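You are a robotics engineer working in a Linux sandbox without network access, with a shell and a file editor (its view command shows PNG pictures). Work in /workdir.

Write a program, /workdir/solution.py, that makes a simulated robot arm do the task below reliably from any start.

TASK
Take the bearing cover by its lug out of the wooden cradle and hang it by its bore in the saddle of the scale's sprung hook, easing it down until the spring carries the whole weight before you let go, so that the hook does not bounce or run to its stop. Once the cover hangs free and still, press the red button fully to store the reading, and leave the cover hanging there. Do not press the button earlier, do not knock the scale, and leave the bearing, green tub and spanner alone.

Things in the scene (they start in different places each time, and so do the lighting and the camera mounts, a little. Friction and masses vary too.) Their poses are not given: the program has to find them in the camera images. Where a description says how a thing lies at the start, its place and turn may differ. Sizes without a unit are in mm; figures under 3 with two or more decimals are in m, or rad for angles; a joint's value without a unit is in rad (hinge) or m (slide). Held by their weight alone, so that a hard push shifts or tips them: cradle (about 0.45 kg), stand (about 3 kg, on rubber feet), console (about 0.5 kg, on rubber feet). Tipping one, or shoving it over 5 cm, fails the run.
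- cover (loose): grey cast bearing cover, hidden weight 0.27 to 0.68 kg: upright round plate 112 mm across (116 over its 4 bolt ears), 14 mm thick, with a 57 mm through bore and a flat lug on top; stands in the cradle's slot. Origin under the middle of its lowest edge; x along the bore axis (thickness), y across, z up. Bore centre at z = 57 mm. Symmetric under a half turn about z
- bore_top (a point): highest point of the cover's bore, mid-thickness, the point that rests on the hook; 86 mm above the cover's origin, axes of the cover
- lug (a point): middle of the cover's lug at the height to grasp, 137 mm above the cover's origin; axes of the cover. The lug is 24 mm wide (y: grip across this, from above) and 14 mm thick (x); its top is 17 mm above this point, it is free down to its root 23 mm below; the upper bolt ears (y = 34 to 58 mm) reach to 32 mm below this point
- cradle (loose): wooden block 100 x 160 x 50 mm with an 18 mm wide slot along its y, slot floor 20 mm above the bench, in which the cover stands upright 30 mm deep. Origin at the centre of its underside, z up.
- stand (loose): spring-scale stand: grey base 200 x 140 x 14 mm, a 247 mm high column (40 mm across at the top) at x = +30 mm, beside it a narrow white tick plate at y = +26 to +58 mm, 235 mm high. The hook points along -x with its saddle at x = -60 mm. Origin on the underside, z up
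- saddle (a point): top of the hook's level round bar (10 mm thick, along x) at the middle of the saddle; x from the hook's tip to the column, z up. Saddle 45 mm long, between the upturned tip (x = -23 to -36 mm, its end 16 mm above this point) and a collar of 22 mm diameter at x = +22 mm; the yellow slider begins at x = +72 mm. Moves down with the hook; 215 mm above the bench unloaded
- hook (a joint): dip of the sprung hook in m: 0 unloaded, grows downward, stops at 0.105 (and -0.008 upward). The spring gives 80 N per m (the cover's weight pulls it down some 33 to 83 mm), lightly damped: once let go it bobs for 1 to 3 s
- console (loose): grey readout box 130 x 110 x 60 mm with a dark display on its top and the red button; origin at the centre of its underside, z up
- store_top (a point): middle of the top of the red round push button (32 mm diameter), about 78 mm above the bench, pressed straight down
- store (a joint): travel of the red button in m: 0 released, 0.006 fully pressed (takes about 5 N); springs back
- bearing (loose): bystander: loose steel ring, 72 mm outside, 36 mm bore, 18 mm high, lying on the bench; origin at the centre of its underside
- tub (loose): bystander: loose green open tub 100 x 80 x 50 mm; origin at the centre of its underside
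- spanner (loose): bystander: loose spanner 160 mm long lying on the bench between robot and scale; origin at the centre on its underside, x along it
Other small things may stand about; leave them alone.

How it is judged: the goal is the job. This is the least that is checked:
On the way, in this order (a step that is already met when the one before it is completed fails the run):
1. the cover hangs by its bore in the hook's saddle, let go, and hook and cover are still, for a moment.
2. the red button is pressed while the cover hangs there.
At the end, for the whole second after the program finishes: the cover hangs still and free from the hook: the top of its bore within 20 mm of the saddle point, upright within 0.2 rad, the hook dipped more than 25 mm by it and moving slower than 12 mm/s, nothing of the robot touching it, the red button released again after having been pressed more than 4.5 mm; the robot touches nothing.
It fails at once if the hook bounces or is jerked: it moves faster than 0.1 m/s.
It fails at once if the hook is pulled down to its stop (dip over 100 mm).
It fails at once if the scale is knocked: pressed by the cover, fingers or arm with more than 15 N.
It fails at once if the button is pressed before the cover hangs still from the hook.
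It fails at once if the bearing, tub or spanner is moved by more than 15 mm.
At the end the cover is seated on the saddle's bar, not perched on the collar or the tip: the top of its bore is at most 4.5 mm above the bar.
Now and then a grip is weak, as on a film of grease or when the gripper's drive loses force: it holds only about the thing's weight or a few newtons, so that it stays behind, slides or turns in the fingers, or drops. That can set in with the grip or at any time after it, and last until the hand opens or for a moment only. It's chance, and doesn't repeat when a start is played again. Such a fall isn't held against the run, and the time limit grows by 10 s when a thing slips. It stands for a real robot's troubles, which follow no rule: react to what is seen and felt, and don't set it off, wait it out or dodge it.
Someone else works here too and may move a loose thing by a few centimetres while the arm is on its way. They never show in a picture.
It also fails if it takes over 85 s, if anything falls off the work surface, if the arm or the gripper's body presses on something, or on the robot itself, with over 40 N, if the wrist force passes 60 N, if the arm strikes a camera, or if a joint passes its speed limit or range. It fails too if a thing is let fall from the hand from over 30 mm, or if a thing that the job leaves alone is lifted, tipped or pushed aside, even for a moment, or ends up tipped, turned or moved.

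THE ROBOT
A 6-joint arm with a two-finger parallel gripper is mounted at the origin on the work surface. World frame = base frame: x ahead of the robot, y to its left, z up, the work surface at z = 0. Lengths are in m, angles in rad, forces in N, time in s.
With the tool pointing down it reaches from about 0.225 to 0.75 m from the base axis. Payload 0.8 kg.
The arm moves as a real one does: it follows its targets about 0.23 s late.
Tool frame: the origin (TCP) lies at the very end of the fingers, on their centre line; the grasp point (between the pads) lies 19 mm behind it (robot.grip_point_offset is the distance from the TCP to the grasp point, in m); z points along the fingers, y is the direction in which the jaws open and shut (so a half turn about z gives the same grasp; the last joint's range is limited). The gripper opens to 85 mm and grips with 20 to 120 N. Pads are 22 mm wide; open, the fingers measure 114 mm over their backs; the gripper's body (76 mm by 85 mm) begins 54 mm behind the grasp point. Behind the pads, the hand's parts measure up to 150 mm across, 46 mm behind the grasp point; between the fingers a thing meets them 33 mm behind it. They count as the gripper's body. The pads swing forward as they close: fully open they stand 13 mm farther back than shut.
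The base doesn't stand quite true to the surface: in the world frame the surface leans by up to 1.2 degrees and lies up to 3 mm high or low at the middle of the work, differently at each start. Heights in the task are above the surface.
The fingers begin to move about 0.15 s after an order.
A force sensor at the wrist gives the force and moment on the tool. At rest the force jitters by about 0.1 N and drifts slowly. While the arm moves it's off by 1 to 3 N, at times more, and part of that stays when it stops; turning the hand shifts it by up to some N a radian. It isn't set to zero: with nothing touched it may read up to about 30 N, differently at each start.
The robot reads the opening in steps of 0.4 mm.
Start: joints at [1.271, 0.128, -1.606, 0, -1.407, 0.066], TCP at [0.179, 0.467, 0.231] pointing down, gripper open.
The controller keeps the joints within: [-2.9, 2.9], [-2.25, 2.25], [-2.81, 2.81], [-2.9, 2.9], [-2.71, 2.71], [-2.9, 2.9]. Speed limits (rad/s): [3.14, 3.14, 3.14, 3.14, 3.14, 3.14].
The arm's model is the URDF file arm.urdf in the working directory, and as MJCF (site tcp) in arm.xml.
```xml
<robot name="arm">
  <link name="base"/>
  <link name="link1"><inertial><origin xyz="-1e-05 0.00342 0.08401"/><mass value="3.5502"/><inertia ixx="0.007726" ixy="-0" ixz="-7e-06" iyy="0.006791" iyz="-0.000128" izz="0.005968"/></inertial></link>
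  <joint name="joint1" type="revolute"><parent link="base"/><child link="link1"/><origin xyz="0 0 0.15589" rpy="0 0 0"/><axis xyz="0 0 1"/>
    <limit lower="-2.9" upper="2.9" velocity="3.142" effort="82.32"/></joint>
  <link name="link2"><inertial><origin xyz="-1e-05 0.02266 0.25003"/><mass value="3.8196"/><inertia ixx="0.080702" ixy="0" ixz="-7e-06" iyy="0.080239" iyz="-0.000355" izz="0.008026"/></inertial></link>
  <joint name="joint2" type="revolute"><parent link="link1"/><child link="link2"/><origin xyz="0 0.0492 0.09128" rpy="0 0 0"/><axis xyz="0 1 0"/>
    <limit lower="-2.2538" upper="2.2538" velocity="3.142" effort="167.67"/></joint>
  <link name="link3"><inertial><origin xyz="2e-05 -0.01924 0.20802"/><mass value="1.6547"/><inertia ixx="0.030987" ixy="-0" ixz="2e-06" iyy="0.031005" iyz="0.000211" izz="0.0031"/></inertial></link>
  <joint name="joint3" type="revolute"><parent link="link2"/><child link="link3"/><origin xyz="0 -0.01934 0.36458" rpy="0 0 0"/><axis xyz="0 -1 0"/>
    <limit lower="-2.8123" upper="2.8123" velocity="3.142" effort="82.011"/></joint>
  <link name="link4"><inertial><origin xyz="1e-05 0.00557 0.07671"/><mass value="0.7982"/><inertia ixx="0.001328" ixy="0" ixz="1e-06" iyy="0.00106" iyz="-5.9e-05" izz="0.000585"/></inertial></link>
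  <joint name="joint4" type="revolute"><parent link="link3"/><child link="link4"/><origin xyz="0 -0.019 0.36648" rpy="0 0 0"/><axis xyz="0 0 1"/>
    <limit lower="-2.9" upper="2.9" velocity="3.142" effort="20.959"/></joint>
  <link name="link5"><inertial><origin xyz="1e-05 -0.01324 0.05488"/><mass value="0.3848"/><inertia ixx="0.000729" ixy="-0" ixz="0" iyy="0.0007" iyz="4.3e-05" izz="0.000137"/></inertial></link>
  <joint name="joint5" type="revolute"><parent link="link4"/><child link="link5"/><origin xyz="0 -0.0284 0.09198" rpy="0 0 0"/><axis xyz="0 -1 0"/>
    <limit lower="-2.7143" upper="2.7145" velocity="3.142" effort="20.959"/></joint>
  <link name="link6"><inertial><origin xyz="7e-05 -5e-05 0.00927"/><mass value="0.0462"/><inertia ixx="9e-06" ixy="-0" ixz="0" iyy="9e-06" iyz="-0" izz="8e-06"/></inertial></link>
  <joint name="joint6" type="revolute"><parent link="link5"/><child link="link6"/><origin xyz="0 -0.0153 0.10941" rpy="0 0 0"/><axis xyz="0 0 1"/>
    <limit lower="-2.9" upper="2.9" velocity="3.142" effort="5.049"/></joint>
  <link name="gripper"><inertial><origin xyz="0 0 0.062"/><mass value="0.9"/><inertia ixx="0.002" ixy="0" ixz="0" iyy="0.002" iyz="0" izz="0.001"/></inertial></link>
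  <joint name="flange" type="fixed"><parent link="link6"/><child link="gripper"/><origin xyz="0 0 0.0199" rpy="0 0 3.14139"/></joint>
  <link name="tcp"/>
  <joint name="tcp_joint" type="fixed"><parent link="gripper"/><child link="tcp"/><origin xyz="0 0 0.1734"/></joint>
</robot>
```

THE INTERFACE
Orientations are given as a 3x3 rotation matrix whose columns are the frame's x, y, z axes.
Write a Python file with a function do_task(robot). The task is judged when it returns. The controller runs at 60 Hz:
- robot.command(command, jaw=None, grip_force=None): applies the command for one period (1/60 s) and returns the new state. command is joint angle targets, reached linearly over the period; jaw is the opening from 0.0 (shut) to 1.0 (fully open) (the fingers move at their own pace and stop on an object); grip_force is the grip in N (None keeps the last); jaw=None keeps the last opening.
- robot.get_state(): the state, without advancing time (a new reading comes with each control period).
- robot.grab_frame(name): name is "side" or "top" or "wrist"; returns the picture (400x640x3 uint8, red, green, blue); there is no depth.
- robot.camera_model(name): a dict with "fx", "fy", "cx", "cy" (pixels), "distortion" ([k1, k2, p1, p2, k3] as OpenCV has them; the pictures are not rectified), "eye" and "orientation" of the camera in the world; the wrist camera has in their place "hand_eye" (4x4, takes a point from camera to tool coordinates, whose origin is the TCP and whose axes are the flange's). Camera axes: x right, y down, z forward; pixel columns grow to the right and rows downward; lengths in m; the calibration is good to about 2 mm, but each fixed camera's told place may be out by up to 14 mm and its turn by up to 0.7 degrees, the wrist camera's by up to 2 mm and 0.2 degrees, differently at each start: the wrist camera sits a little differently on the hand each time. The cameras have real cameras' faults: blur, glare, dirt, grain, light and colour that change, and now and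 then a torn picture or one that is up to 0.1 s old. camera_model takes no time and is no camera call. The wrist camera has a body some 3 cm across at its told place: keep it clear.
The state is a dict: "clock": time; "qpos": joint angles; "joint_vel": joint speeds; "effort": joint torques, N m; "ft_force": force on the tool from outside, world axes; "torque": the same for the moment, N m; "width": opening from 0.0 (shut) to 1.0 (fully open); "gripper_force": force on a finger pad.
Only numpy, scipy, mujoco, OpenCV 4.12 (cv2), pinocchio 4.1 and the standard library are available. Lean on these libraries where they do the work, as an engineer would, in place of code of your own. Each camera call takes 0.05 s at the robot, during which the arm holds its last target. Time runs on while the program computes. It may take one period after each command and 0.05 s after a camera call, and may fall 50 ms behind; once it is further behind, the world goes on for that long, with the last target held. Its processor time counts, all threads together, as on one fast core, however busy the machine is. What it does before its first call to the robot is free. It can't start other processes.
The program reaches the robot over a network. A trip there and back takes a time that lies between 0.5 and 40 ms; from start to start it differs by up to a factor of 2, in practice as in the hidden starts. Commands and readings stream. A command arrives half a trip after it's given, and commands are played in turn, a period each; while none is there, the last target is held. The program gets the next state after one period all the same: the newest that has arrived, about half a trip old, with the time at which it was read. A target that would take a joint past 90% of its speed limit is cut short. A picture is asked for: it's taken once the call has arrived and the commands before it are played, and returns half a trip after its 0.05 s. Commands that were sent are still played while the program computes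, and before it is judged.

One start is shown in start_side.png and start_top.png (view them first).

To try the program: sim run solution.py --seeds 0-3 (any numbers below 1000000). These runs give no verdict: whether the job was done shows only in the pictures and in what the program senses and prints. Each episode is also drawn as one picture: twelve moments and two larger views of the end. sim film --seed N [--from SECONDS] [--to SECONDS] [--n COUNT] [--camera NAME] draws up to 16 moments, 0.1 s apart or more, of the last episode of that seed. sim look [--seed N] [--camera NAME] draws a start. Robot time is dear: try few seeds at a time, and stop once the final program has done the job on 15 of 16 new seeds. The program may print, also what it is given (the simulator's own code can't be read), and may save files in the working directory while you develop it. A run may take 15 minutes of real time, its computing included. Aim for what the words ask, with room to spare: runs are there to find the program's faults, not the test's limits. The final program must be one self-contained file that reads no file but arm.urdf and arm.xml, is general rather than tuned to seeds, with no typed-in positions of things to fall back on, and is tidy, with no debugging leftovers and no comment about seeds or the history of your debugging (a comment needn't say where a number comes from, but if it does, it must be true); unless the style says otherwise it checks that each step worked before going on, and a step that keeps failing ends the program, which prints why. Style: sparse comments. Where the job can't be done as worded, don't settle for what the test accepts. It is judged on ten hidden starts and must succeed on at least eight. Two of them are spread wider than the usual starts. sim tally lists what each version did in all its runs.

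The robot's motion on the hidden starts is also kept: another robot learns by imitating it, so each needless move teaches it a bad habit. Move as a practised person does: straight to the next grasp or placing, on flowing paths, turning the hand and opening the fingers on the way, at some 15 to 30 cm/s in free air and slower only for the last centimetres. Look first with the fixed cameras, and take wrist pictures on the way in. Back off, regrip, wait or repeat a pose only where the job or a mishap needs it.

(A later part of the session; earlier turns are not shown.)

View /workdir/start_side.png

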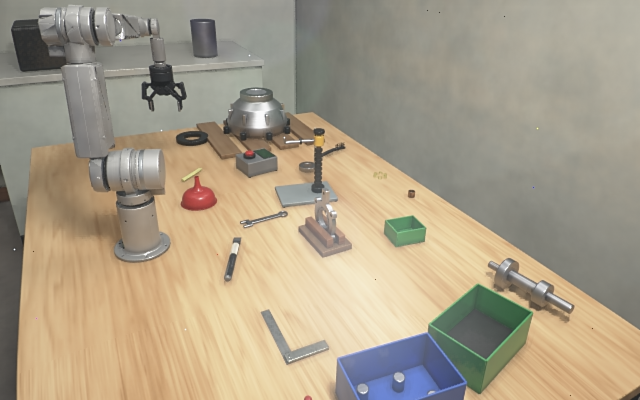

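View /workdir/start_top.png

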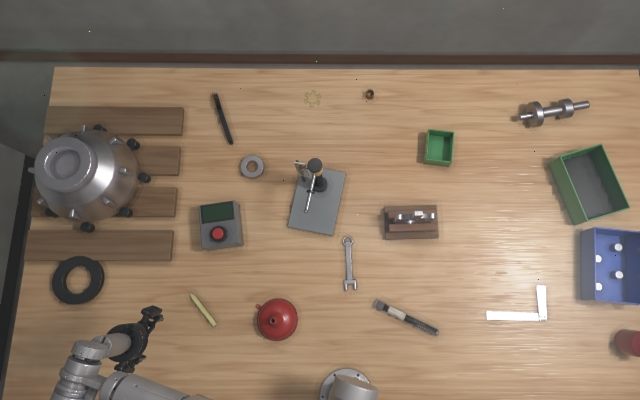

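```bash
cd /workdir && wc -l solution.py && sed -n 1,520p solution.py
```

```bash
cd /workdir && sed -n 520,1100p solution.py
```

```text
1080 solution.py
"""Hang the bearing cover on the spring scale and store the reading."""
from collections import namedtuple
from itertools import product

import cv2
import mujoco
import numpy as np
from scipy.spatial.distance import cdist
from scipy.spatial.transform import Rotation

cv2.setNumThreads(1)
X, Y, Z = np.eye(3)
DOWN = np.diag([1.0, -1, -1, 1])

PERIOD, PICTURE_AGE = 1 / 60, 0.05
FAST, EASING, TURN_RATE = 0.27, 0.045, 1.0
STROKE, OPEN, GRIP, TIGHT = 0.085, 0.8, 60.0, 120.0

SLOT_FLOOR, LUG_WIDTH, BORE_TOP, SADDLE, BUTTON = 0.020, 0.024, 0.086, 0.215, 0.078
SPRING, DRAG, MAX_DIP, MOVED = 80.0, 0.15, 0.088, 0.008
STANDOFF, THREADING = 0.11, 0.031
GRASP = DOWN + np.outer([0, 0, 0.119, 0], [0, 0, 0, 1])  # the tool in the cover's frame
HOVER, PRESS = 0.075, 8.0

# How far a fit may shift (m) and turn (rad) a part, about its own x, y and z.
FROM_AFAR = (0.01, 0.01, 0.002, 0.003, 0.003, 0.1)
FROM_SIDE = (0.02, 0.02, 0.01, 0.003, 0.003, 0.05)
FALLEN = (0.02, 0.02, 0.01, 0.06, 0.06, 0.1)
MID_BENCH = (0.02, 0.02, 0.004, 0.012, 0.012, 0.1)
ON_BENCH = (0.02, 0.02, 0.008, 0.012, 0.012, 0.1)
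IN_SLOT = (0.003, 0.006, 0.003, 0.04, 0.015, 0.02)
IN_HAND = (0.002, 0.002, 0.004, 0.015, 0.06, 0.015)
HANGING = (0.005, 0.006, 0.01, 0.1, 0.06, 0.06)
SEEN, SURE = 0.27, 0.32


def frame(position=(0, 0, 0), yaw=0.0):
    c, s = np.cos(yaw), np.sin(yaw)
    T = np.eye(4)
    T[:2, :2] = [[c, -s], [s, c]]
    T[:3, 3] = position
    return T


def turn(vector):
    T = np.eye(4)
    T[:3, :3] = cv2.Rodrigues(np.asarray(vector, float))[0]
    return T


def apply(T, points):
    return np.asarray(points) @ T[:3, :3].T + T[:3, 3]


def yaw_of(T):
    return np.arctan2(T[1, 0], T[0, 0])


def unit(v):
    return v / (np.linalg.norm(v, axis=-1, keepdims=True) + 1e-12)


# ---------------------------------------------------------------- shapes

class Shape:
    """Edge samples of a part, and the solids that can hide them. Built in mm."""

    def __init__(self, levels, pivot=0):
        self.levels, self.pivot = np.divide(levels, 1e3), pivot * Z / 1e3
        self.rows, self.geoms = [], []

    def line(self, a, b, radius=0, step=6):
        a, b = np.array(a, float), np.array(b, float)
        n = max(2, round(np.linalg.norm(b - a) / step))
        self.rows += [np.r_[a + (b - a) * (i + 0.5) / n, unit(b - a), radius] for i in range(n)]

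    def arc(self, centre, radius, u, v, start=0, stop=360, step=4):
        n = max(3, round(np.radians(stop - start) * radius / step))
        for a in np.radians(start + (stop - start) * (np.arange(n) + 0.5) / n):
            c, s = np.cos(a), np.sin(a)
            self.rows.append(np.r_[centre + radius * (c * u + s * v), c * v - s * u, 0])

    def rectangle(self, x0, x1, y0, y1, z, step=6):
        corners = [(x0, y0, z), (x1, y0, z), (x1, y1, z), (x0, y1, z)]
        for i in range(4):
            self.line(corners[i - 1], corners[i], step=step)

    def box(self, x0, x1, y0, y1, z0, z1):
        lo, hi = np.array([x0, y0, z0]) / 1e3, np.array([x1, y1, z1]) / 1e3
        self.geoms.append('<geom type="box" pos="%f %f %f" size="%f %f %f"/>' % (*(lo + hi) / 2, *(hi - lo) / 2))

    def cylinder(self, a, b, radius, step=None):
        self.geoms.append('<geom type="cylinder" fromto="%f %f %f %f %f %f" size="%f"/>'
                          % tuple(np.r_[a, b, radius] / 1e3))
        if step:
            self.line(a, b, radius, step)
            self.line(a, b, -radius, step)

    def add(self, other, pose, every=1):
        self.rows += [np.r_[apply(pose, row[:3] / 1e3) * 1e3, pose[:3, :3] @ row[3:6], row[6]]
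                      for row in other.rows[::every]]
        self.geoms.append('<body pos="%f %f %f" xyaxes="%f %f %f %f %f %f">%s</body>'
                          % (*pose[:3, 3], *pose[:3, 0], *pose[:3, 1], "".join(other.geoms)))
        return self

    def build(self):
        rows = np.array(self.rows)
        self.points, self.tangents, self.radii = rows[:, :3] / 1e3, rows[:, 3:6], rows[:, 6:] / 1e3
        self.model = mujoco.MjModel.from_xml_string(
            "<mujoco><worldbody>%s</worldbody></mujoco>" % "".join(self.geoms))
        self.data = mujoco.MjData(self.model)
        mujoco.mj_kinematics(self.model, self.data)
        return self

    def clear_view(self, eye, points):
        """Which points, given like eye in the part's frame, the part does not hide."""
        hit, distance = np.zeros(len(points), np.int32), np.zeros(len(points))
        mujoco.mj_multiRay(self.model, self.data, eye, unit(points - eye).ravel(), None, 1, -1,
                           hit, distance, None, len(points), 10.0)
        return (hit < 0) | (distance > np.linalg.norm(points - eye, axis=1) - 0.0015)

    def edges(self, pose, eye):
        """Points and directions, in the part's frame, of the edges that can be seen from eye."""
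        eye = apply(np.linalg.inv(pose), eye)
        points = self.points + self.radii * unit(np.cross(self.tangents, self.points - eye))
        seen = self.clear_view(eye, points)
        return points[seen], self.tangents[seen]


def cover_shape():
    s = Shape((100, 148), pivot=137)
    s.box(-7, 7, -12, 12, 110, 154)
    s.cylinder((-6.8, 0, 57), (6.8, 0, 57), 56)
    s.rectangle(-6.8, 6.8, -11.8, 11.8, 154, step=2)
    for side in (-1, 1):
        s.cylinder((-6.8, 46.7 * side, 93.5), (6.8, 46.7 * side, 93.5), 11.5, step=3)
        s.cylinder((-6.8, 46.7 * side, 20.5), (6.8, 46.7 * side, 20.5), 11.5)
        for x in (-6.8, 6.8):
            s.line((x, 11.8 * side, 114), (x, 11.8 * side, 154), step=5)
            s.arc((x, 0, 57), 56.3, side * Y, Z, 52, 76)
            s.arc((x, 0, 57), 56.3, side * Y, Z, -24, 24, step=6)
            s.arc((x, 46.7 * side, 93.5), 11.5, side * Y, Z, -50, 125)
            s.arc((x, 46.7 * side, 93.5), 4.8, Y, Z, step=2.5)
            s.arc((x, 46.7 * side, 20.5), 4.8, Y, Z, step=4)
        s.arc((7 * side, 0, 142), 5, Y, Z, step=2)
        s.arc((8 * side, 0, 57), 28.7, Y, Z, step=7)
    return s.build()


def cradle_shape():
    s = Shape((20, 50))
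    s.box(-50, 50, -80, 80, 0, 20)
    s.rectangle(-50, 50, -80, 80, 20)
    for x0, x1 in ((-31, -9), (9, 31)):
        s.box(x0, x1, -70, 70, 20, 50)
        s.rectangle(x0, x1, -70, 70, 50, step=8)
    return s.build()


def hook_shape():
    """Origin at the saddle."""
    s = Shape(())
    s.cylinder((-21, 0, -5), (21, 0, -5), 5, step=2.5)
    s.cylinder((30, 0, -5), (70, 0, -5), 5, step=4)
    s.cylinder((-31, 0, 11), (-25, 0, -2), 5, step=3)
    s.arc((-31, 0, 11), 5, X, Y, 100, 260, step=1.5)
    s.cylinder((22.5, 0, -5), (27.7, 0, -5), 10.8, step=0.8)
    for x in (22.5, 27.7):
        s.arc((x, 0, -5), 10.8, Y, Z, 0, 180, step=2)
    return s.build()


def stand_shape(hook, dip):
    """Origin under the saddle."""
    s = Shape((14, 214 - dip, 247))
    s.box(-55, 145, -70, 70, 0, 14)
    s.rectangle(-55, 145, -70, 70, 14, step=8)
    s.cylinder((90, 0, 14), (90, 0, 240), 14)
    s.arc((90, 0, 26), 25, X, Y, 90, 270, step=8)
    s.cylinder((90, 0, 239), (90, 0, 247), 20)
    s.arc((90, 0, 247), 19.7, X, Y, step=2)
    s.box(82, 85, 26, 58, 100, 235)
    s.add(hook, frame((SADDLE - dip / 1e3) * Z))
    return s.build()


def console_shape():
    """Origin under the middle of the button."""
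    s = Shape((61, 78))
    s.box(-33, 91, -52, 52, 0, 60)
    s.rectangle(-33, 91, -52, 52, 60, step=9)
    s.rectangle(36, 89.5, -46.2, 46.2, 60.5, step=5)
    s.rectangle(40.3, 85.2, -42, 42, 60.5, step=9)
    s.cylinder((0, 0, 60), (0, 0, 66), 23)
    s.arc((0, 0, 66), 23, X, Y, step=6)
    s.cylinder((0, 0, 66), (0, 0, 78), 15.4)
    s.arc((0, 0, 78), 15.4, X, Y, step=2)
    return s.build()


COVER = cover_shape()
FLAT = np.array([[0, 0, 1, -0.057], [0, -1, 0, 0], [1, 0, 0, 0.007], [0, 0, 0, 1]])  # lying, lug along +x
FLAT_COVER = Shape((13,)).add(COVER, FLAT).build()
EMPTY_CRADLE = cradle_shape()
CRADLE = Shape((20, 50, 120, 168)).add(EMPTY_CRADLE, frame()).add(COVER, frame(SLOT_FLOOR * Z), every=2).build()
HOOK = hook_shape()
STAND_BY_DIP = [stand_shape(HOOK, dip) for dip in range(0, 101, 2)]
STAND = STAND_BY_DIP[0]
CONSOLE = console_shape()


# ---------------------------------------------------------------- vision

Match = namedtuple("Match", "pose quality")
TRUST = 0.2  # neighbouring edge points err together
SCATTER = np.r_[np.zeros((1, 6)), np.random.default_rng(0).normal(size=(63, 6))]
LOG = np.log(np.arange(256) + 12.0).astype(np.float32)


class View:
    """An undistorted picture with the camera's pose; rows below floor are not used."""

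    def __init__(self, picture, K, pose, floor=None):
        self.picture, self.K, self.pose, self.eye = picture, K, pose, pose[:3, 3]
        self.image = cv2.GaussianBlur(picture.astype(np.float32), (5, 5), 0.7)
        self.floor = floor or picture.shape[0] - 3
        self.tool = self.cover = None

    def project(self, points):
        p = (points - self.eye) @ self.pose[:3, :3] @ self.K.T
        return p[..., :2] / np.maximum(p[..., 2:], 1e-3)

    def outline(self, shape, pose):
        """Visible edge points in the world, with their pixels and the normals there."""
        points, tangents = shape.edges(pose, self.eye)
        points, tangents = apply(pose, points), tangents @ pose[:3, :3].T
        uv = self.project(points)
        normals = unit(self.project(points + 1e-4 * tangents) - uv)[:, ::-1] * (1, -1)
        keep = (uv > 3).all(1) & (uv < (self.image.shape[1] - 3, self.floor)).all(1)
        if self.cover is not None:
            local = np.linalg.inv(self.cover)
            keep &= COVER.clear_view(apply(local, self.eye), apply(local, points))
        return points[keep], uv[keep], normals[keep]

    def contrast(self, uv, normals, reach):
        """Relative edge strength along each normal, in pixel steps from -reach to reach."""
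        steps = np.arange(-reach - 1, reach + 2)[None, :, None] * normals[:, None]
        along = normals[:, None, ::-1] * (1, -1)
        profile = sum(cv2.remap(self.image, (uv[:, None] + steps + k * along).astype(np.float32), None,
                                cv2.INTER_LINEAR, borderMode=cv2.BORDER_REPLICATE) for k in (-1.5, 0, 1.5)) / 3
        return np.linalg.norm((profile[:, 2:] - profile[:, :-2]) / (profile.mean(1, keepdims=True) + 12), axis=2)

    def edge_map(self, corner, cell, size, bins):
        """How well each cell of a level plane shows an edge across each of bins directions."""
        H = self.K @ self.pose[:3, :3].T @ np.c_[cell * Y, cell * X, corner - self.eye]
        flags = cv2.INTER_LINEAR | cv2.WARP_INVERSE_MAP
        blur = round(cell * self.K[0, 0] / (self.eye[2] - corner[2]))
        image = cv2.blur(self.picture[:self.floor], (blur | 1, blur | 1))
        plane = cv2.LUT(cv2.warpPerspective(image, H, size, flags=flags, borderMode=cv2.BORDER_REPLICATE), LOG)
        inside = cv2.warpPerspective(np.ones(image.shape[:2], np.uint8), H, size, flags=flags)
        gx, gy = cv2.Sobel(plane, -1, 0, 1, scale=0.25), cv2.Sobel(plane, -1, 1, 0, scale=0.25)
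        xx, yy, xy = (cv2.transform(a, np.ones((1, 3))) for a in (gx * gx, gy * gy, gx * gy))
        gain = inside / (xx + yy + 0.02)
        c, s, unknown = (xx - yy) * gain, 2 * xy * gain, 18 * (1 - inside)
        return [cv2.convertScaleAbs(np.maximum(cv2.addWeighted(c, np.cos(a), s, np.sin(a), 0), 0) ** 2, alpha=100)
                + unknown for a in np.arange(bins) * 2 * np.pi / bins]


def search(view, shape, centre, span, yaws, cell, count, spacing):
    """Likeliest upright poses within span of centre, by matching the part's level edges."""
    nx, ny = (2 * np.round(np.divide(span, cell)) + 1).astype(int).tolist()
    pad, bins = int(np.linalg.norm(shape.points[:, :2], axis=1).max() / cell) + 2, 12
    corner = centre[:2] - cell * (np.array([nx, ny]) // 2)
    heights = shape.levels
    table = np.array([view.edge_map(np.r_[corner - pad * cell, centre[2] + h], cell,
                                    (ny + 2 * pad, nx + 2 * pad), bins) for h in heights])
    windows = np.lib.stride_tricks.sliding_window_view(table, (nx, ny), axis=(2, 3))
    best, best_yaw = np.zeros((nx, ny), np.float32), np.zeros((nx, ny))
    for yaw in yaws:
        pose = frame(centre, yaw)
        points, tangents = shape.edges(pose, view.eye)
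        layer = np.abs(points[:, 2:] - heights).argmin(1)
        keep = np.abs(points[:, 2] - heights[layer]) < 0.013
        layer = layer[keep]
        rays = apply(pose, np.array([points, points + 1e-3 * tangents])[:, keep]) - view.eye
        points, ahead = rays * ((centre[2] + heights[layer] - view.eye[2]) / rays[..., 2])[..., None] + view.eye - centre
        tangents = ahead - points
        i, j = np.clip(np.round(points[:, :2] / cell).astype(int) + pad, 0, 2 * pad).T
        k = np.round((np.arctan2(tangents[:, 1], tangents[:, 0]) / np.pi + 0.5) * bins).astype(int) % bins
        cells = np.unique(np.c_[layer, k, i, j], axis=0)
        score = windows[tuple(cells.T)].sum(0, dtype=np.uint16).astype(np.float32) / len(cells)
        best_yaw[score > best] = yaw
        best = np.maximum(best, score)
    poses = []
    for _ in range(count):
        i, j = np.unravel_index(best.argmax(), best.shape)
        poses.append(frame(np.r_[corner + cell * np.array([i, j]), centre[2]], best_yaw[i, j]))
        cv2.circle(best, (int(j), int(i)), round(spacing / cell), 0, -1)
    return poses


def fit(view, shape, pose, sigma, reaches=(9, 3), off=(0,) * 6):
    """Refine a pose on the picture's edges. The prior has spread sigma, and pose starts off its centre."""
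    total = np.array(off, float)
    prior = np.diag(1 / np.square(sigma))
    for reach in reaches:
        points, uv, normals = view.outline(shape, pose)
        if len(points) < 25:
            return Match(pose, 0.0)
        rows, offsets = np.arange(len(uv)), np.arange(-reach, reach + 1)
        strength = view.contrast(uv, normals, reach + 1)
        left, middle, right = strength[:, :-2], strength[:, 1:-1], strength[:, 2:]
        merit = ((middle >= left) & (middle > right)) * middle ** 2 / (middle ** 2 + 0.14 ** 2)
        place = offsets + np.clip(0.5 * (left - right) / np.minimum(left - 2 * middle + right, -1e-6), -0.5, 0.5)
        nearest = (merit[:, None] / (1 + (place[:, None] - offsets[:, None]) ** 2 / 2)).argmax(2)
        merit, place = (np.take_along_axis(a, nearest, 1) for a in (merit, place))

        axes = pose[:3, :3].T
        moves = np.concatenate([np.broadcast_to(axes[:, None], (3, len(uv), 3)),
                                np.cross(axes[:, None], points - apply(pose, shape.pivot))])
        J = ((view.project(points + 1e-5 * moves) - uv) * normals).sum(2).T / 1e-5
        JJ = (J[:, :, None] * J[:, None]).reshape(-1, 36)
        spread = np.linalg.cholesky(np.linalg.inv(J.T @ J / len(J) / (0.22 * reach) ** 2 + 2 * prior))
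        steps = SCATTER[:5 * reach] @ spread.T
        for tolerance in (2.0, 1.5, 1.2, 1.0, 1.0):
            shift = steps @ J.T
            k = np.clip(np.rint(shift).astype(int) + reach, 0, 2 * reach)
            miss = place[rows, k]
            weight = merit[rows, k] / (1 + ((miss - shift) / (1.5 * tolerance)) ** 2) ** 2 * TRUST
            steps = np.linalg.solve((weight @ JJ).reshape(-1, 6, 6) + prior,
                                    ((weight * miss) @ J - prior @ total)[..., None])[..., 0]
        agreement = merit[rows, k] * np.exp(-0.5 * ((miss - steps @ J.T) / 0.9) ** 2)
        winner = (agreement.sum(1) * TRUST - 0.5 * (((total + steps) / sigma) ** 2).sum(1)).argmax()
        step = steps[winner]
        total += step
        pose = pose @ frame(shape.pivot + step[:3]) @ turn(step[3:]) @ frame(-shape.pivot)
    return Match(pose, float((agreement[winner].sum() + 3) / (len(uv) + 15)))


def best(matches):
    return max(matches, key=lambda m: m.quality)


def wood_and_steel(view, pose):
    """0 to 1: the cradle is darker than the bench but no greener, and the cover is bluer than it."""
    def colour(points):
        uv = view.project(apply(pose, np.divide(points, 1e3))).astype(np.float32)
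        return np.median(np.log(cv2.remap(view.image, uv[None], None, cv2.INTER_LINEAR)[0] + 12), axis=0)

    ys = np.linspace(-60, 60, 7)
    wood = colour([(x, y, z) for x, z in ((-41, 20), (-20, 50), (20, 50), (41, 20)) for y in ys])
    bench = colour([p for y in ys for s in (-1, 1) for p in ((75 * s, 1.3 * y, 0), (0.8 * y, 105 * s, 0))])
    steel = colour([(0, s * y, z) for y, z in ((47, 125), (30, 124), (22, 128), (5, 174)) for s in (-1, 1)])
    (red, green, _), tint = wood - bench, steel - wood
    darker, bluer, warm = np.clip([-green / 0.15, (tint[2] - tint[0]) / 0.15, 2 + (red - green) / 0.08], 0, 1)
    return warm * (darker + bluer) / 2


def find(top, side, shape, taken=(), turns=13):
    """A part anywhere within reach, away from those already found; both fixed cameras have a say."""
    matches = []
    for view, reach in ((top, 4), (side, 10)):
        poses = search(view, shape, np.array([0.48, 0, 0]), (0.28, 0.48), np.arange(-turns, turns + 1) * 0.12, 0.005, 20, 0.03)
        poses = [p for p in poses if all(apart(p, t @ frame(0.04 * X)) > 0.11 for t in taken)]
        for pose in poses[:7]:
            pose, quality = fit(top, shape, pose, FROM_AFAR, (reach, 2))
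            if shape is CRADLE:
                quality *= 0.3 + 0.8 * wood_and_steel(top, pose)
            matches.append(Match(pose, quality + fit(side, shape, pose, FROM_SIDE, (10, 3)).quality))
            if matches[-1].quality > 1.05:
                return pose
        if matches and best(matches).quality > 0.9:
            break
    if not matches or best(matches).quality < 0.55:
        raise Mishap("the fixed cameras do not show it")
    return best(matches).pose


def refind(view, shape, guess, sigma):
    """A part on the bench that may have been moved by some centimetres from guess."""
    flat = frame((*guess[:2, 3], 0), yaw_of(guess))
    lean = np.linalg.inv(flat) @ guess
    poses = search(view, shape, guess[:3, 3], (0.06, 0.06), yaw_of(guess) + np.arange(-4, 5) * 0.07, 0.004, 3, 0.008)
    poses = [guess] + [frame((*p[:2, 3], 0), yaw_of(p)) @ lean for p in poses]
    return best(fit(view, shape, p, sigma, off=np.r_[lean[:3, 3], rotation_between(np.eye(4), lean)]) for p in poses)


# ---------------------------------------------------------------- motion

class Mishap(Exception):
    """A step went wrong and may be tried again."""


class Dropped(Exception):
    """The cover has left the fingers."""


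class Failure(Exception):
    """The job can't go on."""


def bezier(points, n=40):
    t, layer = np.linspace(0, 1, n)[:, None], [np.asarray(p, float) for p in points]
    while len(layer) > 1:
        layer = [a + t * (b - a) for a, b in zip(layer, layer[1:])]
    curve = layer[0]
    along = np.r_[0, np.cumsum(np.linalg.norm(np.diff(curve, axis=0), axis=1) + 1e-9)]
    return np.array([np.interp(t[:, 0] * along[-1], along, c) for c in curve.T]).T, along[-1]


def rotation_between(a, b):
    return Rotation.from_matrix(b[:3, :3] @ a[:3, :3].T).as_rotvec()


class Stroke:
    """A displacement with smooth ramps. Strokes add up, so overlapping ones blend."""

    def __init__(self, start, points, rotation, speed, ramp):
        self.curve, length = bezier(points)
        self.start, self.rotation = start, rotation
        self.cruise = max(length / speed, np.linalg.norm(rotation) / TURN_RATE, 0.05)
        self.ramp = ramp
        if self.cruise < ramp:
            self.cruise = self.ramp = np.sqrt(self.cruise * ramp)
        self.end = start + self.cruise + self.ramp

    def add_to(self, pose, time):
        def ramped(t):
            u = min(max(t / self.ramp, 0), 1)
            return self.ramp * (u ** 3 - u ** 4 / 2) + max(t - self.ramp, 0)

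        share = min((ramped(time - self.start) - ramped(time - self.start - self.cruise)) / self.cruise, 1)
        i, rest = divmod(max(share, 0) * (len(self.curve) - 1 - 1e-9), 1)
        moved = turn(share * self.rotation) @ pose
        moved[:3, 3] = pose[:3, 3] + self.curve[int(i)] * (1 - rest) + self.curve[int(i) + 1] * rest
        return moved


class Arm:
    def __init__(self, robot):
        self.model = mujoco.MjModel.from_xml_path("arm.xml")
        self.data = mujoco.MjData(self.model)
        self.robot, self.states = robot, [robot.get_state()]
        self.q = np.array(self.state["qpos"])
        self.origin = self.target = self.goal = self.forward(self.q)
        self.strokes, self.time, self.behind = [], 0.0, 0.0
        self.jaw, self.grip, self.cameras, self.watch = 1.0, GRIP, {}, None
        for name in ("top", "side", "wrist"):
            c = robot.camera_model(name)
            K = np.array([[c["fx"], 0, c["cx"]], [0, c["fy"], c["cy"]], [0, 0, 1]])
            maps = cv2.initUndistortRectifyMap(K, np.array(c["distortion"]), None, K, (640, 400), cv2.CV_16SC2)
            mount = c["hand_eye"] if name == "wrist" else np.r_[np.c_[c["orientation"], c["eye"]], [[0, 0, 0, 1]]]
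            self.cameras[name] = K, maps, np.array(mount)

    @property
    def state(self):
        return self.states[-1]

    @property
    def pose(self):
        return self.forward(self.state["qpos"])

    @property
    def remaining(self):
        return max([s.end for s in self.strokes], default=self.time) - self.time

    def forward(self, q):
        self.data.qpos[:] = q
        mujoco.mj_kinematics(self.model, self.data)
        T = frame(self.data.site_xpos[0])
        T[:3, :3] = self.data.site_xmat[0].reshape(3, 3)
        return T

    def inverse(self, pose, q, steps=3):
        J = np.zeros((6, 6))
        for _ in range(steps):
            now = self.forward(q)
            mujoco.mj_comPos(self.model, self.data)
            mujoco.mj_jacSite(self.model, self.data, J[:3], J[3:], 0)
            error = np.r_[pose[:3, 3] - now[:3, 3], rotation_between(now, pose)]
            change = np.linalg.solve(J.T @ J + 1e-5 * np.eye(6), J.T @ error)
            q = q + change / max(1, np.abs(change).max() / 0.4)
            q = np.clip(q, *(self.model.jnt_range + (0.03, -0.03)).T)
        return q

    def move(self, goal, speed=FAST, via=(), delay=0.0, ramp=0.45):
        """Schedule a stroke from the present goal to a new one; via are its Bezier handles."""
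        start = self.goal[:3, 3]
        points = [p - start for p in (start, *via, goal[:3, 3])]
        self.strokes.append(Stroke(self.time + max(delay, 0), points, rotation_between(self.goal, goal), speed, ramp))
        self.goal = goal

    def halt(self, pose=None):
        self.origin = self.goal = self.target if pose is None else pose
        self.strokes = []

    def step(self):
        catch_up = min(self.behind, 2 * PERIOD)
        self.behind -= catch_up
        self.time += PERIOD + catch_up
        while self.strokes and self.strokes[0].end <= self.time:
            self.origin = self.strokes.pop(0).add_to(self.origin, self.time)
        self.target = self.origin
        for stroke in self.strokes:
            self.target = stroke.add_to(self.target, self.time)
        self.send(self.inverse(self.target, self.q))

    def send(self, q):
        self.q = q
        self.states.append(self.robot.command(q, self.jaw, self.grip))
        if self.watch:
            self.watch()

    def solve(self, pose):
        """Elbow-up joint angles for a pose, or None."""
        wrist = apply(pose, -0.3 * Z)
        for q4, q5, q6 in [(0, -1.3, 0), (0, -1.3, 2), (0, -1.3, -2), (0, 0.5, 0), (1, -0.5, -1), (-1, -0.5, 1)]:
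            q = self.inverse(pose, np.array([np.arctan2(wrist[1], wrist[0]), 0.2, -1.7, q4, q5, q6]), 25)
            if self.reaches(q, pose) and np.hypot(*wrist[:2]) > 0.21 and q[2] < -0.25 and abs(q[3]) < 2.2:
                return q
```

```text
                return q
        return None

    def reaches(self, q, pose):
        now = self.forward(q)
        return apart(now, pose) < 0.001 and np.linalg.norm(rotation_between(now, pose)) < 0.01

    def swing(self, handles):
        """Run through a Bezier curve in joint space, for large changes of posture."""
        curve, length = bezier([self.q, *handles], 200)
        travel = np.linalg.norm(np.diff([self.forward(q)[:3, 3] for q in curve[::10]], axis=0), axis=1).sum()
        for t in np.linspace(0, 1, round((0.6 + max(length / 1.2, travel / 0.2)) / PERIOD)):
            self.send(np.array([np.interp(t * t * (3 - 2 * t), np.linspace(0, 1, 200), c) for c in curve.T]))
        self.halt(self.forward(self.q))

    def wait(self, seconds):
        for _ in range(round(seconds / PERIOD)):
            self.step()

    def run_until(self, distance, point=None):
        """Go on until the hand is within distance of point (by default the goal), or has stopped."""
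        point = self.goal[:3, 3] if point is None else point
        idle = 0.0
        while np.linalg.norm(self.pose[:3, 3] - point) > distance and idle < 0.5:
            self.step()
            idle += PERIOD * (not self.strokes)

    def finish(self, settle=0.35):
        while self.strokes:
            self.step()
        self.wait(settle)

    def force(self, seconds):
        return np.mean([s["ft_force"] for s in self.states[-max(1, round(seconds / PERIOD)):]], axis=0)

    def look(self, name="wrist", floor=None):
        K, maps, mount = self.cameras[name]
        before = self.state
        picture = cv2.remap(self.robot.grab_frame(name), *maps, cv2.INTER_LINEAR, borderMode=cv2.BORDER_REPLICATE)
        after = self.robot.get_state()
        self.states.append(after)
        self.behind = min(after["clock"] - before["clock"], 0.07) if self.strokes else 0.0
        share = np.clip(1 - PICTURE_AGE / max(after["clock"] - before["clock"], PERIOD), 0, 1)
        tool = self.forward(before["qpos"] + share * (after["qpos"] - before["qpos"]))
        view = View(picture, K, tool @ mount if name == "wrist" else mount, floor)
        view.tool = tool
        return view


# ---------------------------------------------------------------- clearance

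def beads(a, b, radius):
    n = int(np.linalg.norm(np.subtract(b, a)) / 15) + 2
    return np.c_[np.linspace(a, b, n), np.full(n, radius)] / 1e3


def placed(pose, spheres):
    return np.c_[apply(pose, spheres[:, :3]), spheres[:, 3]]


def hand_spheres(half_width):
    return np.r_[beads((0, -half_width, -12), (0, half_width, -12), 14),
                 beads((0, -half_width - 12, -60), (0, half_width + 12, -60), 28),
                 beads((0, 0, -105), (0, 0, -180), 48), beads((74, -23, -142), (40, -10, -150), 22)]


COVER_SPHERES = np.r_[beads((0, 0, 10), (0, 0, 146), 10), beads((-0, -47, 20), (0, -47, 94), 12),
                      beads((0, 47, 20), (0, 47, 94), 12), beads((0, -47, 94), (0, 47, 94), 12)]
STAND_SPHERES = np.r_[beads((-31, 0, 222), (70, 0, 215), 10), beads((90, 0, 30), (90, 0, 232), 24),
                      beads((85, 50, 100), (85, 50, 228), 12)]
CONSOLE_SPHERES = np.r_[beads((0, -22, 35), (58, -22, 35), 42), beads((0, 22, 35), (58, 22, 35), 42)]
CRADLE_SPHERES = np.r_[beads((-20, -55, 22), (-20, 55, 22), 30), beads((20, -55, 22), (20, 55, 22), 30)]


def gap(poses, body, obstacles):
    """Least distance between the spheres of body, at each of poses, and the obstacle spheres."""
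    swept = np.concatenate([placed(pose, body) for pose in poses])
    return (cdist(swept[:, :3], obstacles[:, :3]) - swept[:, 3:] - obstacles[:, 3]).min()


def clearance(start, via, goal, body, obstacles):
    curve, _ = bezier([start[:3, 3], *via, goal[:3, 3]], 20)
    rotation, attitude = rotation_between(start, goal), frame(-start[:3, 3]) @ start
    return gap([frame(p) @ turn(i / 19 * rotation) @ attitude for i, p in enumerate(curve)], body, obstacles)


def first_clear(options, room, wanted):
    """The first option whose gap is as wide as wanted, or else the nearly widest."""
    gaps = []
    for option in options:
        gaps.append(room(option))
        if gaps[-1] >= wanted:
            return option
    return options[int(np.argmax(np.array(gaps) > max(gaps) - 0.004))]


# ---------------------------------------------------------------- the job

def raised(pose, height):
    return frame(height * Z) @ pose


def level(pose):
    return frame(pose[:3, 3], yaw_of(pose))


def apart(a, b):
    return np.linalg.norm(a[:3, 3] - b[:3, 3])


class Job:
    def __init__(self, robot):
        self.arm = Arm(robot)
        self.console, self.stand, self.cradle = attempt("finding console, stand and cradle", self.survey)
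        self.gripped = self.held = self.hung = self.empty = self.weight = None

    def survey(self):
        top, side, found = self.arm.look("top"), self.arm.look("side"), []
        for shape in (CONSOLE, STAND, CRADLE):
            found.append(find(top, side, shape, found))
        return found

    def arch(self, goal, body, obstacles, wanted, lead=0.0):
        """Handles of the lowest arch to goal that clears the obstacles and comes in from above."""
        a, b = self.arm.goal[:3, 3], goal[:3, 3]
        options = [(a + (0.3 - 5 * lead) * (b - a) * (1, 1, 0) + (lead + h) * Z,
                    b + 0.12 * (a - b) * (1, 1, 0) + (0.03 + h + 0.5 * max(a[2] - b[2], 0)) * Z)
                   for h in np.arange(0, 0.17, 0.02)]
        return first_clear(options, lambda via: clearance(self.arm.goal, via, goal, body, obstacles), wanted)

    # Taking the cover

    def see_grasp(self, least=SEEN):
        view = self.arm.look(floor=330)
        cradle = refind(view, CRADLE, self.cradle, ON_BENCH)
        cover = best(fit(view, COVER, cradle.pose @ frame((0, y, SLOT_FLOOR)), IN_SLOT) for y in (-0.008, 0, 0.008))
        if cover.quality < least:
            return None
        self.cradle = cradle.pose
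        if cover.pose[2, 2] < np.cos(0.06):
            return cover.pose @ GRASP
        return frame(apply(cover.pose, GRASP[:3, 3]), yaw_of(cover.pose)) @ DOWN

    def reach_lug(self):
        arm = self.arm
        above = raised(level(self.cradle) @ GRASP, SLOT_FLOOR + HOVER)
        if np.linalg.norm(above[:2, 3] - arm.goal[:2, 3]) > 0.02:
            arm.move(above, via=self.arch(above, hand_spheres(45), placed(self.stand, STAND_SPHERES), 0.05))
        arm.jaw = OPEN
        arm.run_until(0.08)
        descending = False
        for _ in range(20):
            grasp = self.see_grasp()
            if grasp is not None:
                shift, low = apart(grasp, arm.goal), arm.target[2, 3] < grasp[2, 3] + 0.055
                if low and shift > 0.015:
                    arm.halt()
                    arm.move(raised(arm.goal, grasp[2, 3] + HOVER - arm.goal[2, 3]), 0.15, ramp=0.25)
                    arm.finish(0)
                    descending = False
                elif not descending and not low:
                    arm.move(raised(grasp, HOVER), 0.15, ramp=0.3)
                    arm.move(grasp, 0.11, delay=arm.remaining - 0.4)
                    descending = True
                elif shift > 0.002:
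                    arm.move(grasp, 0.08, ramp=0.25)
                elif apart(arm.pose, arm.goal) < 0.003:
                    return
            arm.wait(0.2)
        raise Mishap("the wrist camera does not show the cover in the cradle")

    def in_hand(self, view, guess):
        """The cover in the tool frame, allowing for its having slid or swung between the pads."""
        match = fit(view, COVER, view.tool @ guess, IN_HAND)
        if match.quality < SURE:
            starts = [frame(slide * Z) @ guess @ frame(COVER.pivot) @ turn(swing * Y) @ frame(-COVER.pivot)
                      for slide in (0, 0.012, 0.024) for swing in (0, -0.12, 0.12)]
            match = best([match] + [fit(view, COVER, view.tool @ s, IN_HAND) for s in starts[1:]])
        return Match(np.linalg.inv(view.tool) @ match.pose, match.quality)

    def take_cover(self):
        """Grip the lug and weigh the cover just off the slot's floor, where a slip does no harm."""
        arm = self.arm
        self.reach_lug()
        arm.finish(0.2)
        arm.jaw, arm.grip = 0.0, GRIP
        arm.wait(0.15)
        self.empty = (arm.force(0.25)[2] + arm.force(4.0)[2]) / 2
        arm.wait(0.3)
        grasp = arm.goal
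        arm.move(raised(grasp, 0.01), 0.05, ramp=0.25)
        arm.finish(0.15)
        stand = refind(arm.look("top"), STAND, self.stand, FROM_AFAR)
        if stand.quality > 0.4:
            self.stand = stand.pose
        held = self.in_hand(arm.look(floor=330), np.linalg.inv(GRASP))
        arm.wait(0.2)
        self.gripped = self.held = held.pose
        self.weight = self.empty - arm.force(0.2)[2]
        slid = (apply(held.pose, COVER.pivot) - apply(np.linalg.inv(GRASP), COVER.pivot))[2]
        if (abs(arm.state["width"] * STROKE - LUG_WIDTH) > 0.004 or arm.state["gripper_force"] < 0.7 * GRIP
                or held.quality < SEEN or slid > 0.006 or not 2 < self.weight < 7.6):
            arm.move(grasp, 0.05, ramp=0.25)
            arm.finish(0.1)
            arm.jaw = OPEN
            arm.wait(0.4)
            raise Mishap("the grip on the lug is not sound")

    def mind_grip(self):
        arm = self.arm
        if arm.state["width"] * STROKE < LUG_WIDTH - 0.006:
            raise Dropped
        if arm.state["gripper_force"] < 0.7 * GRIP:
            arm.grip = TIGHT

    # Hanging it

    def hand_for(self, x, z):
        """Tool pose that puts the top of the bore x along the hook and z above the unloaded saddle."""
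        return self.stand @ frame((x, 0, SADDLE + z - BORE_TOP)) @ np.linalg.inv(self.held)

    def bore(self, cover=None):
        """Top of the bore, measured from the unloaded saddle."""
        cover = self.arm.pose @ self.held if cover is None else cover
        return apply(np.linalg.inv(self.stand) @ cover, BORE_TOP * Z) - SADDLE * Z

    def see_hook(self):
        """Update the poses of cover and stand; returns how far that shifts the bore from the saddle."""
        view = self.arm.look(floor=330)
        before, held = self.bore(view.tool @ self.held), self.in_hand(view, self.gripped)
        if held.quality > SEEN:
            self.held = held.pose
            if apart(self.held, self.gripped) > 0.006:
                self.gripped = self.held
        view.floor, view.cover = 240, view.tool @ self.held
        dip = np.clip(-self.bore(view.cover)[2], 0, 0.1)
        stand = refind(view, STAND_BY_DIP[round(dip / 0.002)], self.stand, MID_BENCH)
        if stand.quality < SURE:
            return None
        shift = np.linalg.norm(apply(stand.pose, SADDLE * Z) - apply(self.stand, SADDLE * Z))
        if dip == 0 or shift > MOVED:
            self.stand = stand.pose
        return np.linalg.norm((self.bore(view.cover) - before) * (1, 1, 0.5))

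    def carry(self):
        arm = self.arm
        before = self.hand_for(-STANDOFF, THREADING)
        arm.move(raised(arm.goal, before[2, 3] - arm.goal[2, 3]), 0.18, ramp=0.4)
        a, b, back = arm.goal[:3, 3], before[:3, 3], -self.stand[:3, 0]
        options = [(a + 0.3 * (b - a) + d * back, a + 0.75 * (b - a) + (d + 0.015) * back)
                   for d in np.arange(0, 0.15, 0.015)]
        body, stand = placed(self.held, COVER_SPHERES), placed(self.stand, STAND_SPHERES)
        via = first_clear(options, lambda via: clearance(arm.goal, via, before, body, stand), 0.05)
        arm.move(before, via=via, delay=0.35)
        arm.run_until(0.07)
        for _ in range(15):
            change = self.see_hook()
            if change is not None:
                arm.move(self.hand_for(-0.075, THREADING), 0.12, ramp=0.3, delay=arm.remaining - 0.6)
                if change < 0.006 and abs(self.bore()[1]) < 0.025:
                    return
            arm.wait(0.1)
        raise Failure("the wrist camera does not show the hook")

    def thread(self):
        arm = self.arm
        arm.move(self.hand_for(0, THREADING), 0.1, ramp=0.35, delay=arm.remaining - 0.35)
        while self.bore()[0] < -0.025 and arm.strokes:
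            arm.wait(0.15)
            change = self.see_hook()
            if change and change > 0.012 and self.bore()[0] < -0.055:
                arm.halt()
                arm.move(self.hand_for(min(self.bore()[0], -0.06), THREADING), 0.12, ramp=0.25)
                arm.move(self.hand_for(0, THREADING), 0.1, ramp=0.35, delay=arm.remaining - 0.15)
            elif change and apart(self.hand_for(0, THREADING), arm.goal) > 0.003:
                arm.move(self.hand_for(0, THREADING), 0.1, ramp=0.25)

    def lower(self):
        """Bring the bore down on the saddle and on to the dip that the weight calls for."""
        arm, unseen = self.arm, 0
        dip = min((self.weight - DRAG) / SPRING, MAX_DIP)
        arm.move(self.hand_for(0, -dip), EASING, ramp=0.35, delay=arm.remaining - 0.3)
        while arm.strokes or unseen:
            for _ in range(14):
                arm.step()
                if arm.strokes and self.bore()[2] < -0.015 and arm.force(0.2)[2] > self.empty + 1.2:
                    arm.halt(arm.pose)
            change = self.see_hook()
            unseen = unseen + 1 if change is None else 0
            if unseen > 2 or (change or 0) > MOVED:
                self.lift_off("hook or cover is not where it was")
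            if change and self.bore()[2] > 0.008:
                arm.move(self.hand_for(0, -dip), 0.02, ramp=0.25)

    def balance(self):
        """Trim the height until the fingers carry nothing."""
        arm, extra, rests = self.arm, 0.0, []
        for _ in range(5):
            arm.finish(0.15)
            if self.confirm_hook() > MOVED or (np.abs(self.bore()[:2]) > (0.009, 0.004)).any():
                self.lift_off("the cover is not in the middle of the saddle")
            arm.wait(0.35)
            dip = -self.bore()[2]
            felt = self.empty - arm.force(0.35)[2] - 2 * DRAG * (extra < 0)  # the guide's drag turns with the hook
            expected = self.weight - DRAG - SPRING * dip
            rests.append(dip + (felt + 0.2 * np.clip(expected - felt, -0.6, 0.6)) / SPRING)
            print('trim %.2f %.2f'%(felt,expected), self.bore().round(4))
            extra = min(np.mean(rests), MAX_DIP) - dip
            if abs(extra) < 0.0025:
                return
            arm.move(frame(-extra * self.stand[:3, 2]) @ arm.goal, 0.03, ramp=0.25)
        self.lift_off("the spring does not take the weight")

    def ease_down(self):
        self.lower()
        self.balance()

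    def confirm_hook(self):
        for _ in range(3):
            if (change := self.see_hook()) is not None:
                return change
        return np.inf

    def lift_off(self, reason):
        """Unload the hook gently and line the bore up afresh."""
        arm = self.arm
        arm.halt()
        rise = THREADING - self.bore(arm.goal @ self.held)[2]
        arm.move(frame(rise * self.stand[:3, 2]) @ arm.goal, EASING, ramp=0.3)
        arm.finish(0.1)
        if self.confirm_hook() == np.inf:
            raise Failure("the wrist camera does not show the hook")
        arm.move(self.hand_for(self.bore()[0], THREADING), 0.08, ramp=0.2)
        arm.move(self.hand_for(0, THREADING), 0.08, ramp=0.3, delay=arm.remaining - 0.2)
        raise Mishap(reason)

    def watch_cover(self, cover):
        """Wait until the cover is seen to hang still; None if it is not on the hook."""
        arm, track, unseen = self.arm, [], 0
        resting = self.stand @ frame((SADDLE - BORE_TOP - self.weight / SPRING) * Z)
        for _ in range(100):
            view = arm.look(floor=330)
            match = fit(view, COVER, cover, HANGING, (12, 3))
            if match.quality < SURE:
                match = best([match] + [fit(view, COVER, resting @ frame((x, 0, z)), HANGING, (12, 3))
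                                        for x in (-0.012, 0, 0.012) for z in (-0.006, 0.006)])
            if match.quality > SEEN:
                cover = match.pose
                track.append(view.project(apply(cover, [(0, 0, 0.154), (0, 0.047, 0.093)])))
            elif (unseen := unseen + 1) > 25:
                return None
            if len(track) >= 5 and np.ptp(track[-5:], axis=0).max() < 4:
                if np.linalg.norm(self.bore(cover)[:2]) > 0.019 or cover[2, 2] < np.cos(0.2):
                    raise Failure("the cover hangs outside the saddle")
                return cover
            arm.wait(0.035)
        raise Failure("the cover does not come to rest")

    def hang_cover(self):
        arm = self.arm
        if self.held is not None:
            self.retrieve()
        attempt("taking the cover", self.take_cover, 4)
        arm.watch = self.mind_grip
        try:
            self.carry()
            self.thread()
            attempt("lowering the cover", self.ease_down, 4)
        except Dropped:
            print("the cover slipped out of the fingers")
            arm.halt(arm.pose)
        arm.watch, arm.jaw = None, OPEN
        arm.wait(0.25)
        if np.linalg.norm(self.bore()[:2]) < 0.05:
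            self.hung = self.watch_cover(arm.pose @ self.held)
        if self.hung is None:
            raise Mishap("the cover is not on the hook")

    # Retrieving a fallen cover

    def obstacles(self):
        return np.r_[placed(self.stand, STAND_SPHERES), placed(self.console, CONSOLE_SPHERES),
                     placed(self.cradle, CRADLE_SPHERES)]

    def travel(self, pose, body, obstacles):
        """Swing to pose, leaning the shoulder back as far as it takes to pass over things."""
        arm, q = self.arm, self.arm.solve(pose)
        if q is None:
            raise Failure("the fallen cover is out of reach")
        options = [[(arm.q + q) / 2 + lean * np.array([0, -1, 0.3, 0, 0, 0]), q] for lean in np.arange(0, 1.3, 0.2)]

        def room(handles):
            poses = [arm.forward(q) for q in bezier([arm.q, *handles], 24)[0]]
            return min(gap(poses, body, obstacles), min(placed(p, body)[:, 2].min() for p in poses[5:-5]) - 0.06)

        arm.swing(first_clear(options, room, 0.03))

    def inspect(self, shape, guess, sigma):
        """Measure a low part with the wrist camera from above."""
        radius = np.linalg.norm(guess[:2, 3])
        bearing = np.arctan2(guess[1, 3], guess[0, 3])
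        self.travel(frame((*guess[:2, 3] * np.clip(radius, 0.3, 0.68) / radius, 0.29), bearing) @ DOWN,
                    hand_spheres(45), self.obstacles())
        self.arm.wait(0.5)
        match = best(refind(self.arm.look(floor=250), shape, guess, sigma) for _ in range(2))
        if match.quality < SURE:
            raise Failure("the fallen cover or the cradle is not seen from close by")
        return match.pose

    def plan_pickup(self, lying):
        """A leaning grasp on the lying cover's lug from which it can be stood in the slot."""
        arm = self.arm
        for lean, skew, side in product((0.5, 0.75, 0.25, 0), (0, 0.15, -0.15, 0.3, -0.3), (np.pi, 0)):
            tool = frame((0.074, 0, 0.003 + 0.011 * np.sin(lean))) @ turn(lean * Y) @ DOWN
            grasp = lying @ frame(tool[:3, 3], skew) @ frame(-tool[:3, 3]) @ tool
            held = np.linalg.inv(tool) @ FLAT
            seated = self.cradle @ frame(SLOT_FLOOR * Z, side) @ np.linalg.inv(held)
            if (gap([raised(grasp, h) for h in (0, 0.04, 0.08, 0.12)], hand_spheres(26), self.obstacles()) > 0.003
                    and gap([seated], hand_spheres(26), placed(self.stand, STAND_SPHERES)) > 0.01
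                    and self.can_descend(grasp, 0.12) and self.can_descend(seated, 0.07)):
                return grasp, held, seated
        raise Failure("the cover lies where it can't be picked up")

    def can_descend(self, pose, height):
        top = self.arm.solve(raised(pose, height))
        if top is None:
            return False
        q = self.arm.inverse(pose, top, 8)
        return self.arm.reaches(q, pose) and np.abs(q - top).max() < 0.6

    def feel_down(self, pose, force):
        """Creep down to pose unless something pushes back first; returns the height left."""
        arm = self.arm
        arm.finish(0.3)
        free = arm.force(0.15)[2]
        arm.move(pose, 0.025, ramp=0.2)
        while arm.strokes and arm.force(0.05)[2] - free < force:
            arm.step()
        if arm.strokes:
            arm.halt(arm.pose)
        arm.wait(0.3)
        return arm.pose[2, 3] - pose[2, 3]

    def retrieve(self):
        """Get the cover back into the cradle, unless that is where it fell."""
        arm = self.arm
        self.held = None
        if np.linalg.norm(arm.goal[:2, 3] - self.cradle[:2, 3]) < 0.04:
            arm.move(raised(arm.goal, max(0.215 - arm.goal[2, 3], 0)), 0.15)
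            arm.finish()
            first, second = self.see_grasp(0.35), self.see_grasp(0.35)
            if first is not None and second is not None and apart(first, second) < 0.003:
                return
        arm.move(raised(arm.goal, max(0.29 - arm.goal[2, 3], 0)), 0.2)
        arm.finish(0)
        self.travel(arm.forward(arm.states[0]["qpos"]), hand_spheres(45), self.obstacles())
        lying = attempt("finding the fallen cover", lambda: find(arm.look("top"), arm.look("side"), FLAT_COVER, turns=26))
        self.cradle = self.inspect(EMPTY_CRADLE, self.cradle, ON_BENCH)
        grasp, held, seated = self.plan_pickup(self.inspect(FLAT_COVER, lying, FALLEN))

        arm.jaw, body = 0.55, hand_spheres(26)
        self.travel(raised(grasp, 0.12), body, self.obstacles())
        arm.move(raised(grasp, 0.015), 0.12)
        self.feel_down(grasp, 5)
        arm.jaw, arm.grip = 0.0, TIGHT
        arm.wait(0.6)
        arm.move(raised(grasp, 0.12), 0.1)
        body, stand = np.r_[body, placed(held, COVER_SPHERES)], placed(self.stand, STAND_SPHERES)
        away = unit((apply(grasp @ held, BORE_TOP * Z) - apply(self.stand, 0.06 * X)) * (1, 1, 0))
        clear = first_clear([frame(d * away) @ arm.goal for d in np.arange(0, 0.2, 0.02)],
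                            lambda pose: gap([raised(pose, h) for h in (0, 0.05, 0.1)], body, stand), 0.08)
        arm.move(clear, 0.15, delay=arm.remaining - 0.4)
        arm.finish(0)
        self.travel(raised(seated, 0.07), body, self.obstacles())
        if abs(arm.state["width"] * STROKE - LUG_WIDTH) > 0.004:
            raise Failure("the fallen cover could not be picked up")
        for shift in (0, 0.003, -0.003, 0.006, -0.006, 0.009, -0.009):
            target = frame(shift * self.cradle[:3, 0]) @ seated
            arm.move(raised(target, 0.038), 0.08, ramp=0.25)
            if self.feel_down(raised(target, -0.003), 10) < 0.015:
                break
        else:
            raise Failure("the fallen cover does not go back into the slot")
        arm.jaw = OPEN
        arm.wait(0.5)
        arm.move(raised(arm.goal @ frame(-0.03 * Z), 0.06), 0.12)
        arm.finish(0)
        standing = placed(self.cradle @ frame(SLOT_FLOOR * Z), COVER_SPHERES)
        self.travel(raised(level(self.cradle) @ GRASP, SLOT_FLOOR + HOVER + 0.02), hand_spheres(45),
                    np.r_[self.obstacles(), standing])

    # Storing the reading

    def over_button(self, yaw, height=0.0):
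        return frame(apply(self.console, BUTTON * Z) + height * Z, yaw) @ DOWN

    def see_button(self):
        console = refind(self.arm.look(floor=240), CONSOLE, self.console, ON_BENCH)
        if console.quality < SURE:
            return None
        change, self.console = apart(console.pose, self.console), console.pose
        return change

    def reach_button(self):
        arm = self.arm
        obstacles = np.r_[placed(self.stand, STAND_SPHERES), placed(self.hung, COVER_SPHERES)]
        lug, body = apply(self.hung, 0.154 * Z), hand_spheres(10)
        arm.move(raised(arm.goal, max(lug[2] + 0.02 - arm.goal[2, 3], 0)), 0.15, ramp=0.35)
        yaw = first_clear([yaw_of(arm.goal) + d for d in (0, 0.4, -0.4, 0.8, -0.8, 1.2, -1.2)],
                          lambda y: clearance(self.over_button(y, 0.1), (), self.over_button(y), body, obstacles), 0.045)
        above = self.over_button(yaw, 0.05)
        arm.move(above, via=self.arch(above, body, obstacles, 0.03, lead=0.02), delay=arm.remaining - 0.35)
        while np.linalg.norm(arm.pose[:2, 3] - lug[:2]) < 0.04 and arm.strokes:
            arm.step()
        arm.jaw, arm.grip = 0.0, GRIP
        arm.run_until(0.09)

    def press_button(self):
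        arm, yaw = self.arm, yaw_of(self.arm.goal)
        for _ in range(12):
            change = self.see_button()
            if change is not None:
                arm.move(self.over_button(yaw, 0.025), 0.12, ramp=0.3, delay=arm.remaining - 0.5)
                if change < 0.004 and apart(arm.pose, arm.goal) < 0.05:
                    break
            arm.wait(0.15)
        else:
            raise Mishap("the wrist camera does not show the button")
        arm.move(self.over_button(yaw, 0.005), 0.08, ramp=0.3, delay=arm.remaining - 0.3)
        arm.move(self.over_button(yaw, -0.0115), 0.012, ramp=0.15, delay=arm.remaining - 0.15)
        idle = 0.0
        while not (stopped := arm.force(0.03)[2] - self.empty > PRESS) and idle < 0.3:
            arm.step()
            idle += PERIOD * (not arm.strokes)
        depth = self.over_button(yaw)[2, 3] - arm.pose[2, 3]
        arm.halt(arm.pose)
        arm.wait(0.1)
        arm.move(raised(arm.goal, 0.05), 0.15, ramp=0.35)
        arm.finish(0.15)
        if not stopped or depth < 0.001 or (self.see_button() or 0) > 0.012:
            raise Mishap("the fingers missed the button's stop")


def attempt(what, step, tries=3):
    for _ in range(tries):
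        try:
            return step()
        except Mishap as mishap:
            print(f"{what}: {mishap}")
    raise Failure(f"{what} failed {tries} times")


def do_task(robot):
    try:
        job = Job(robot)
        attempt("hanging the cover", job.hang_cover)
        job.reach_button()
        attempt("pressing the button", job.press_button)
        print("The cover hangs from the hook and the reading is stored.")
    except Failure as failure:
        print(f"Stopped: {failure}")
```

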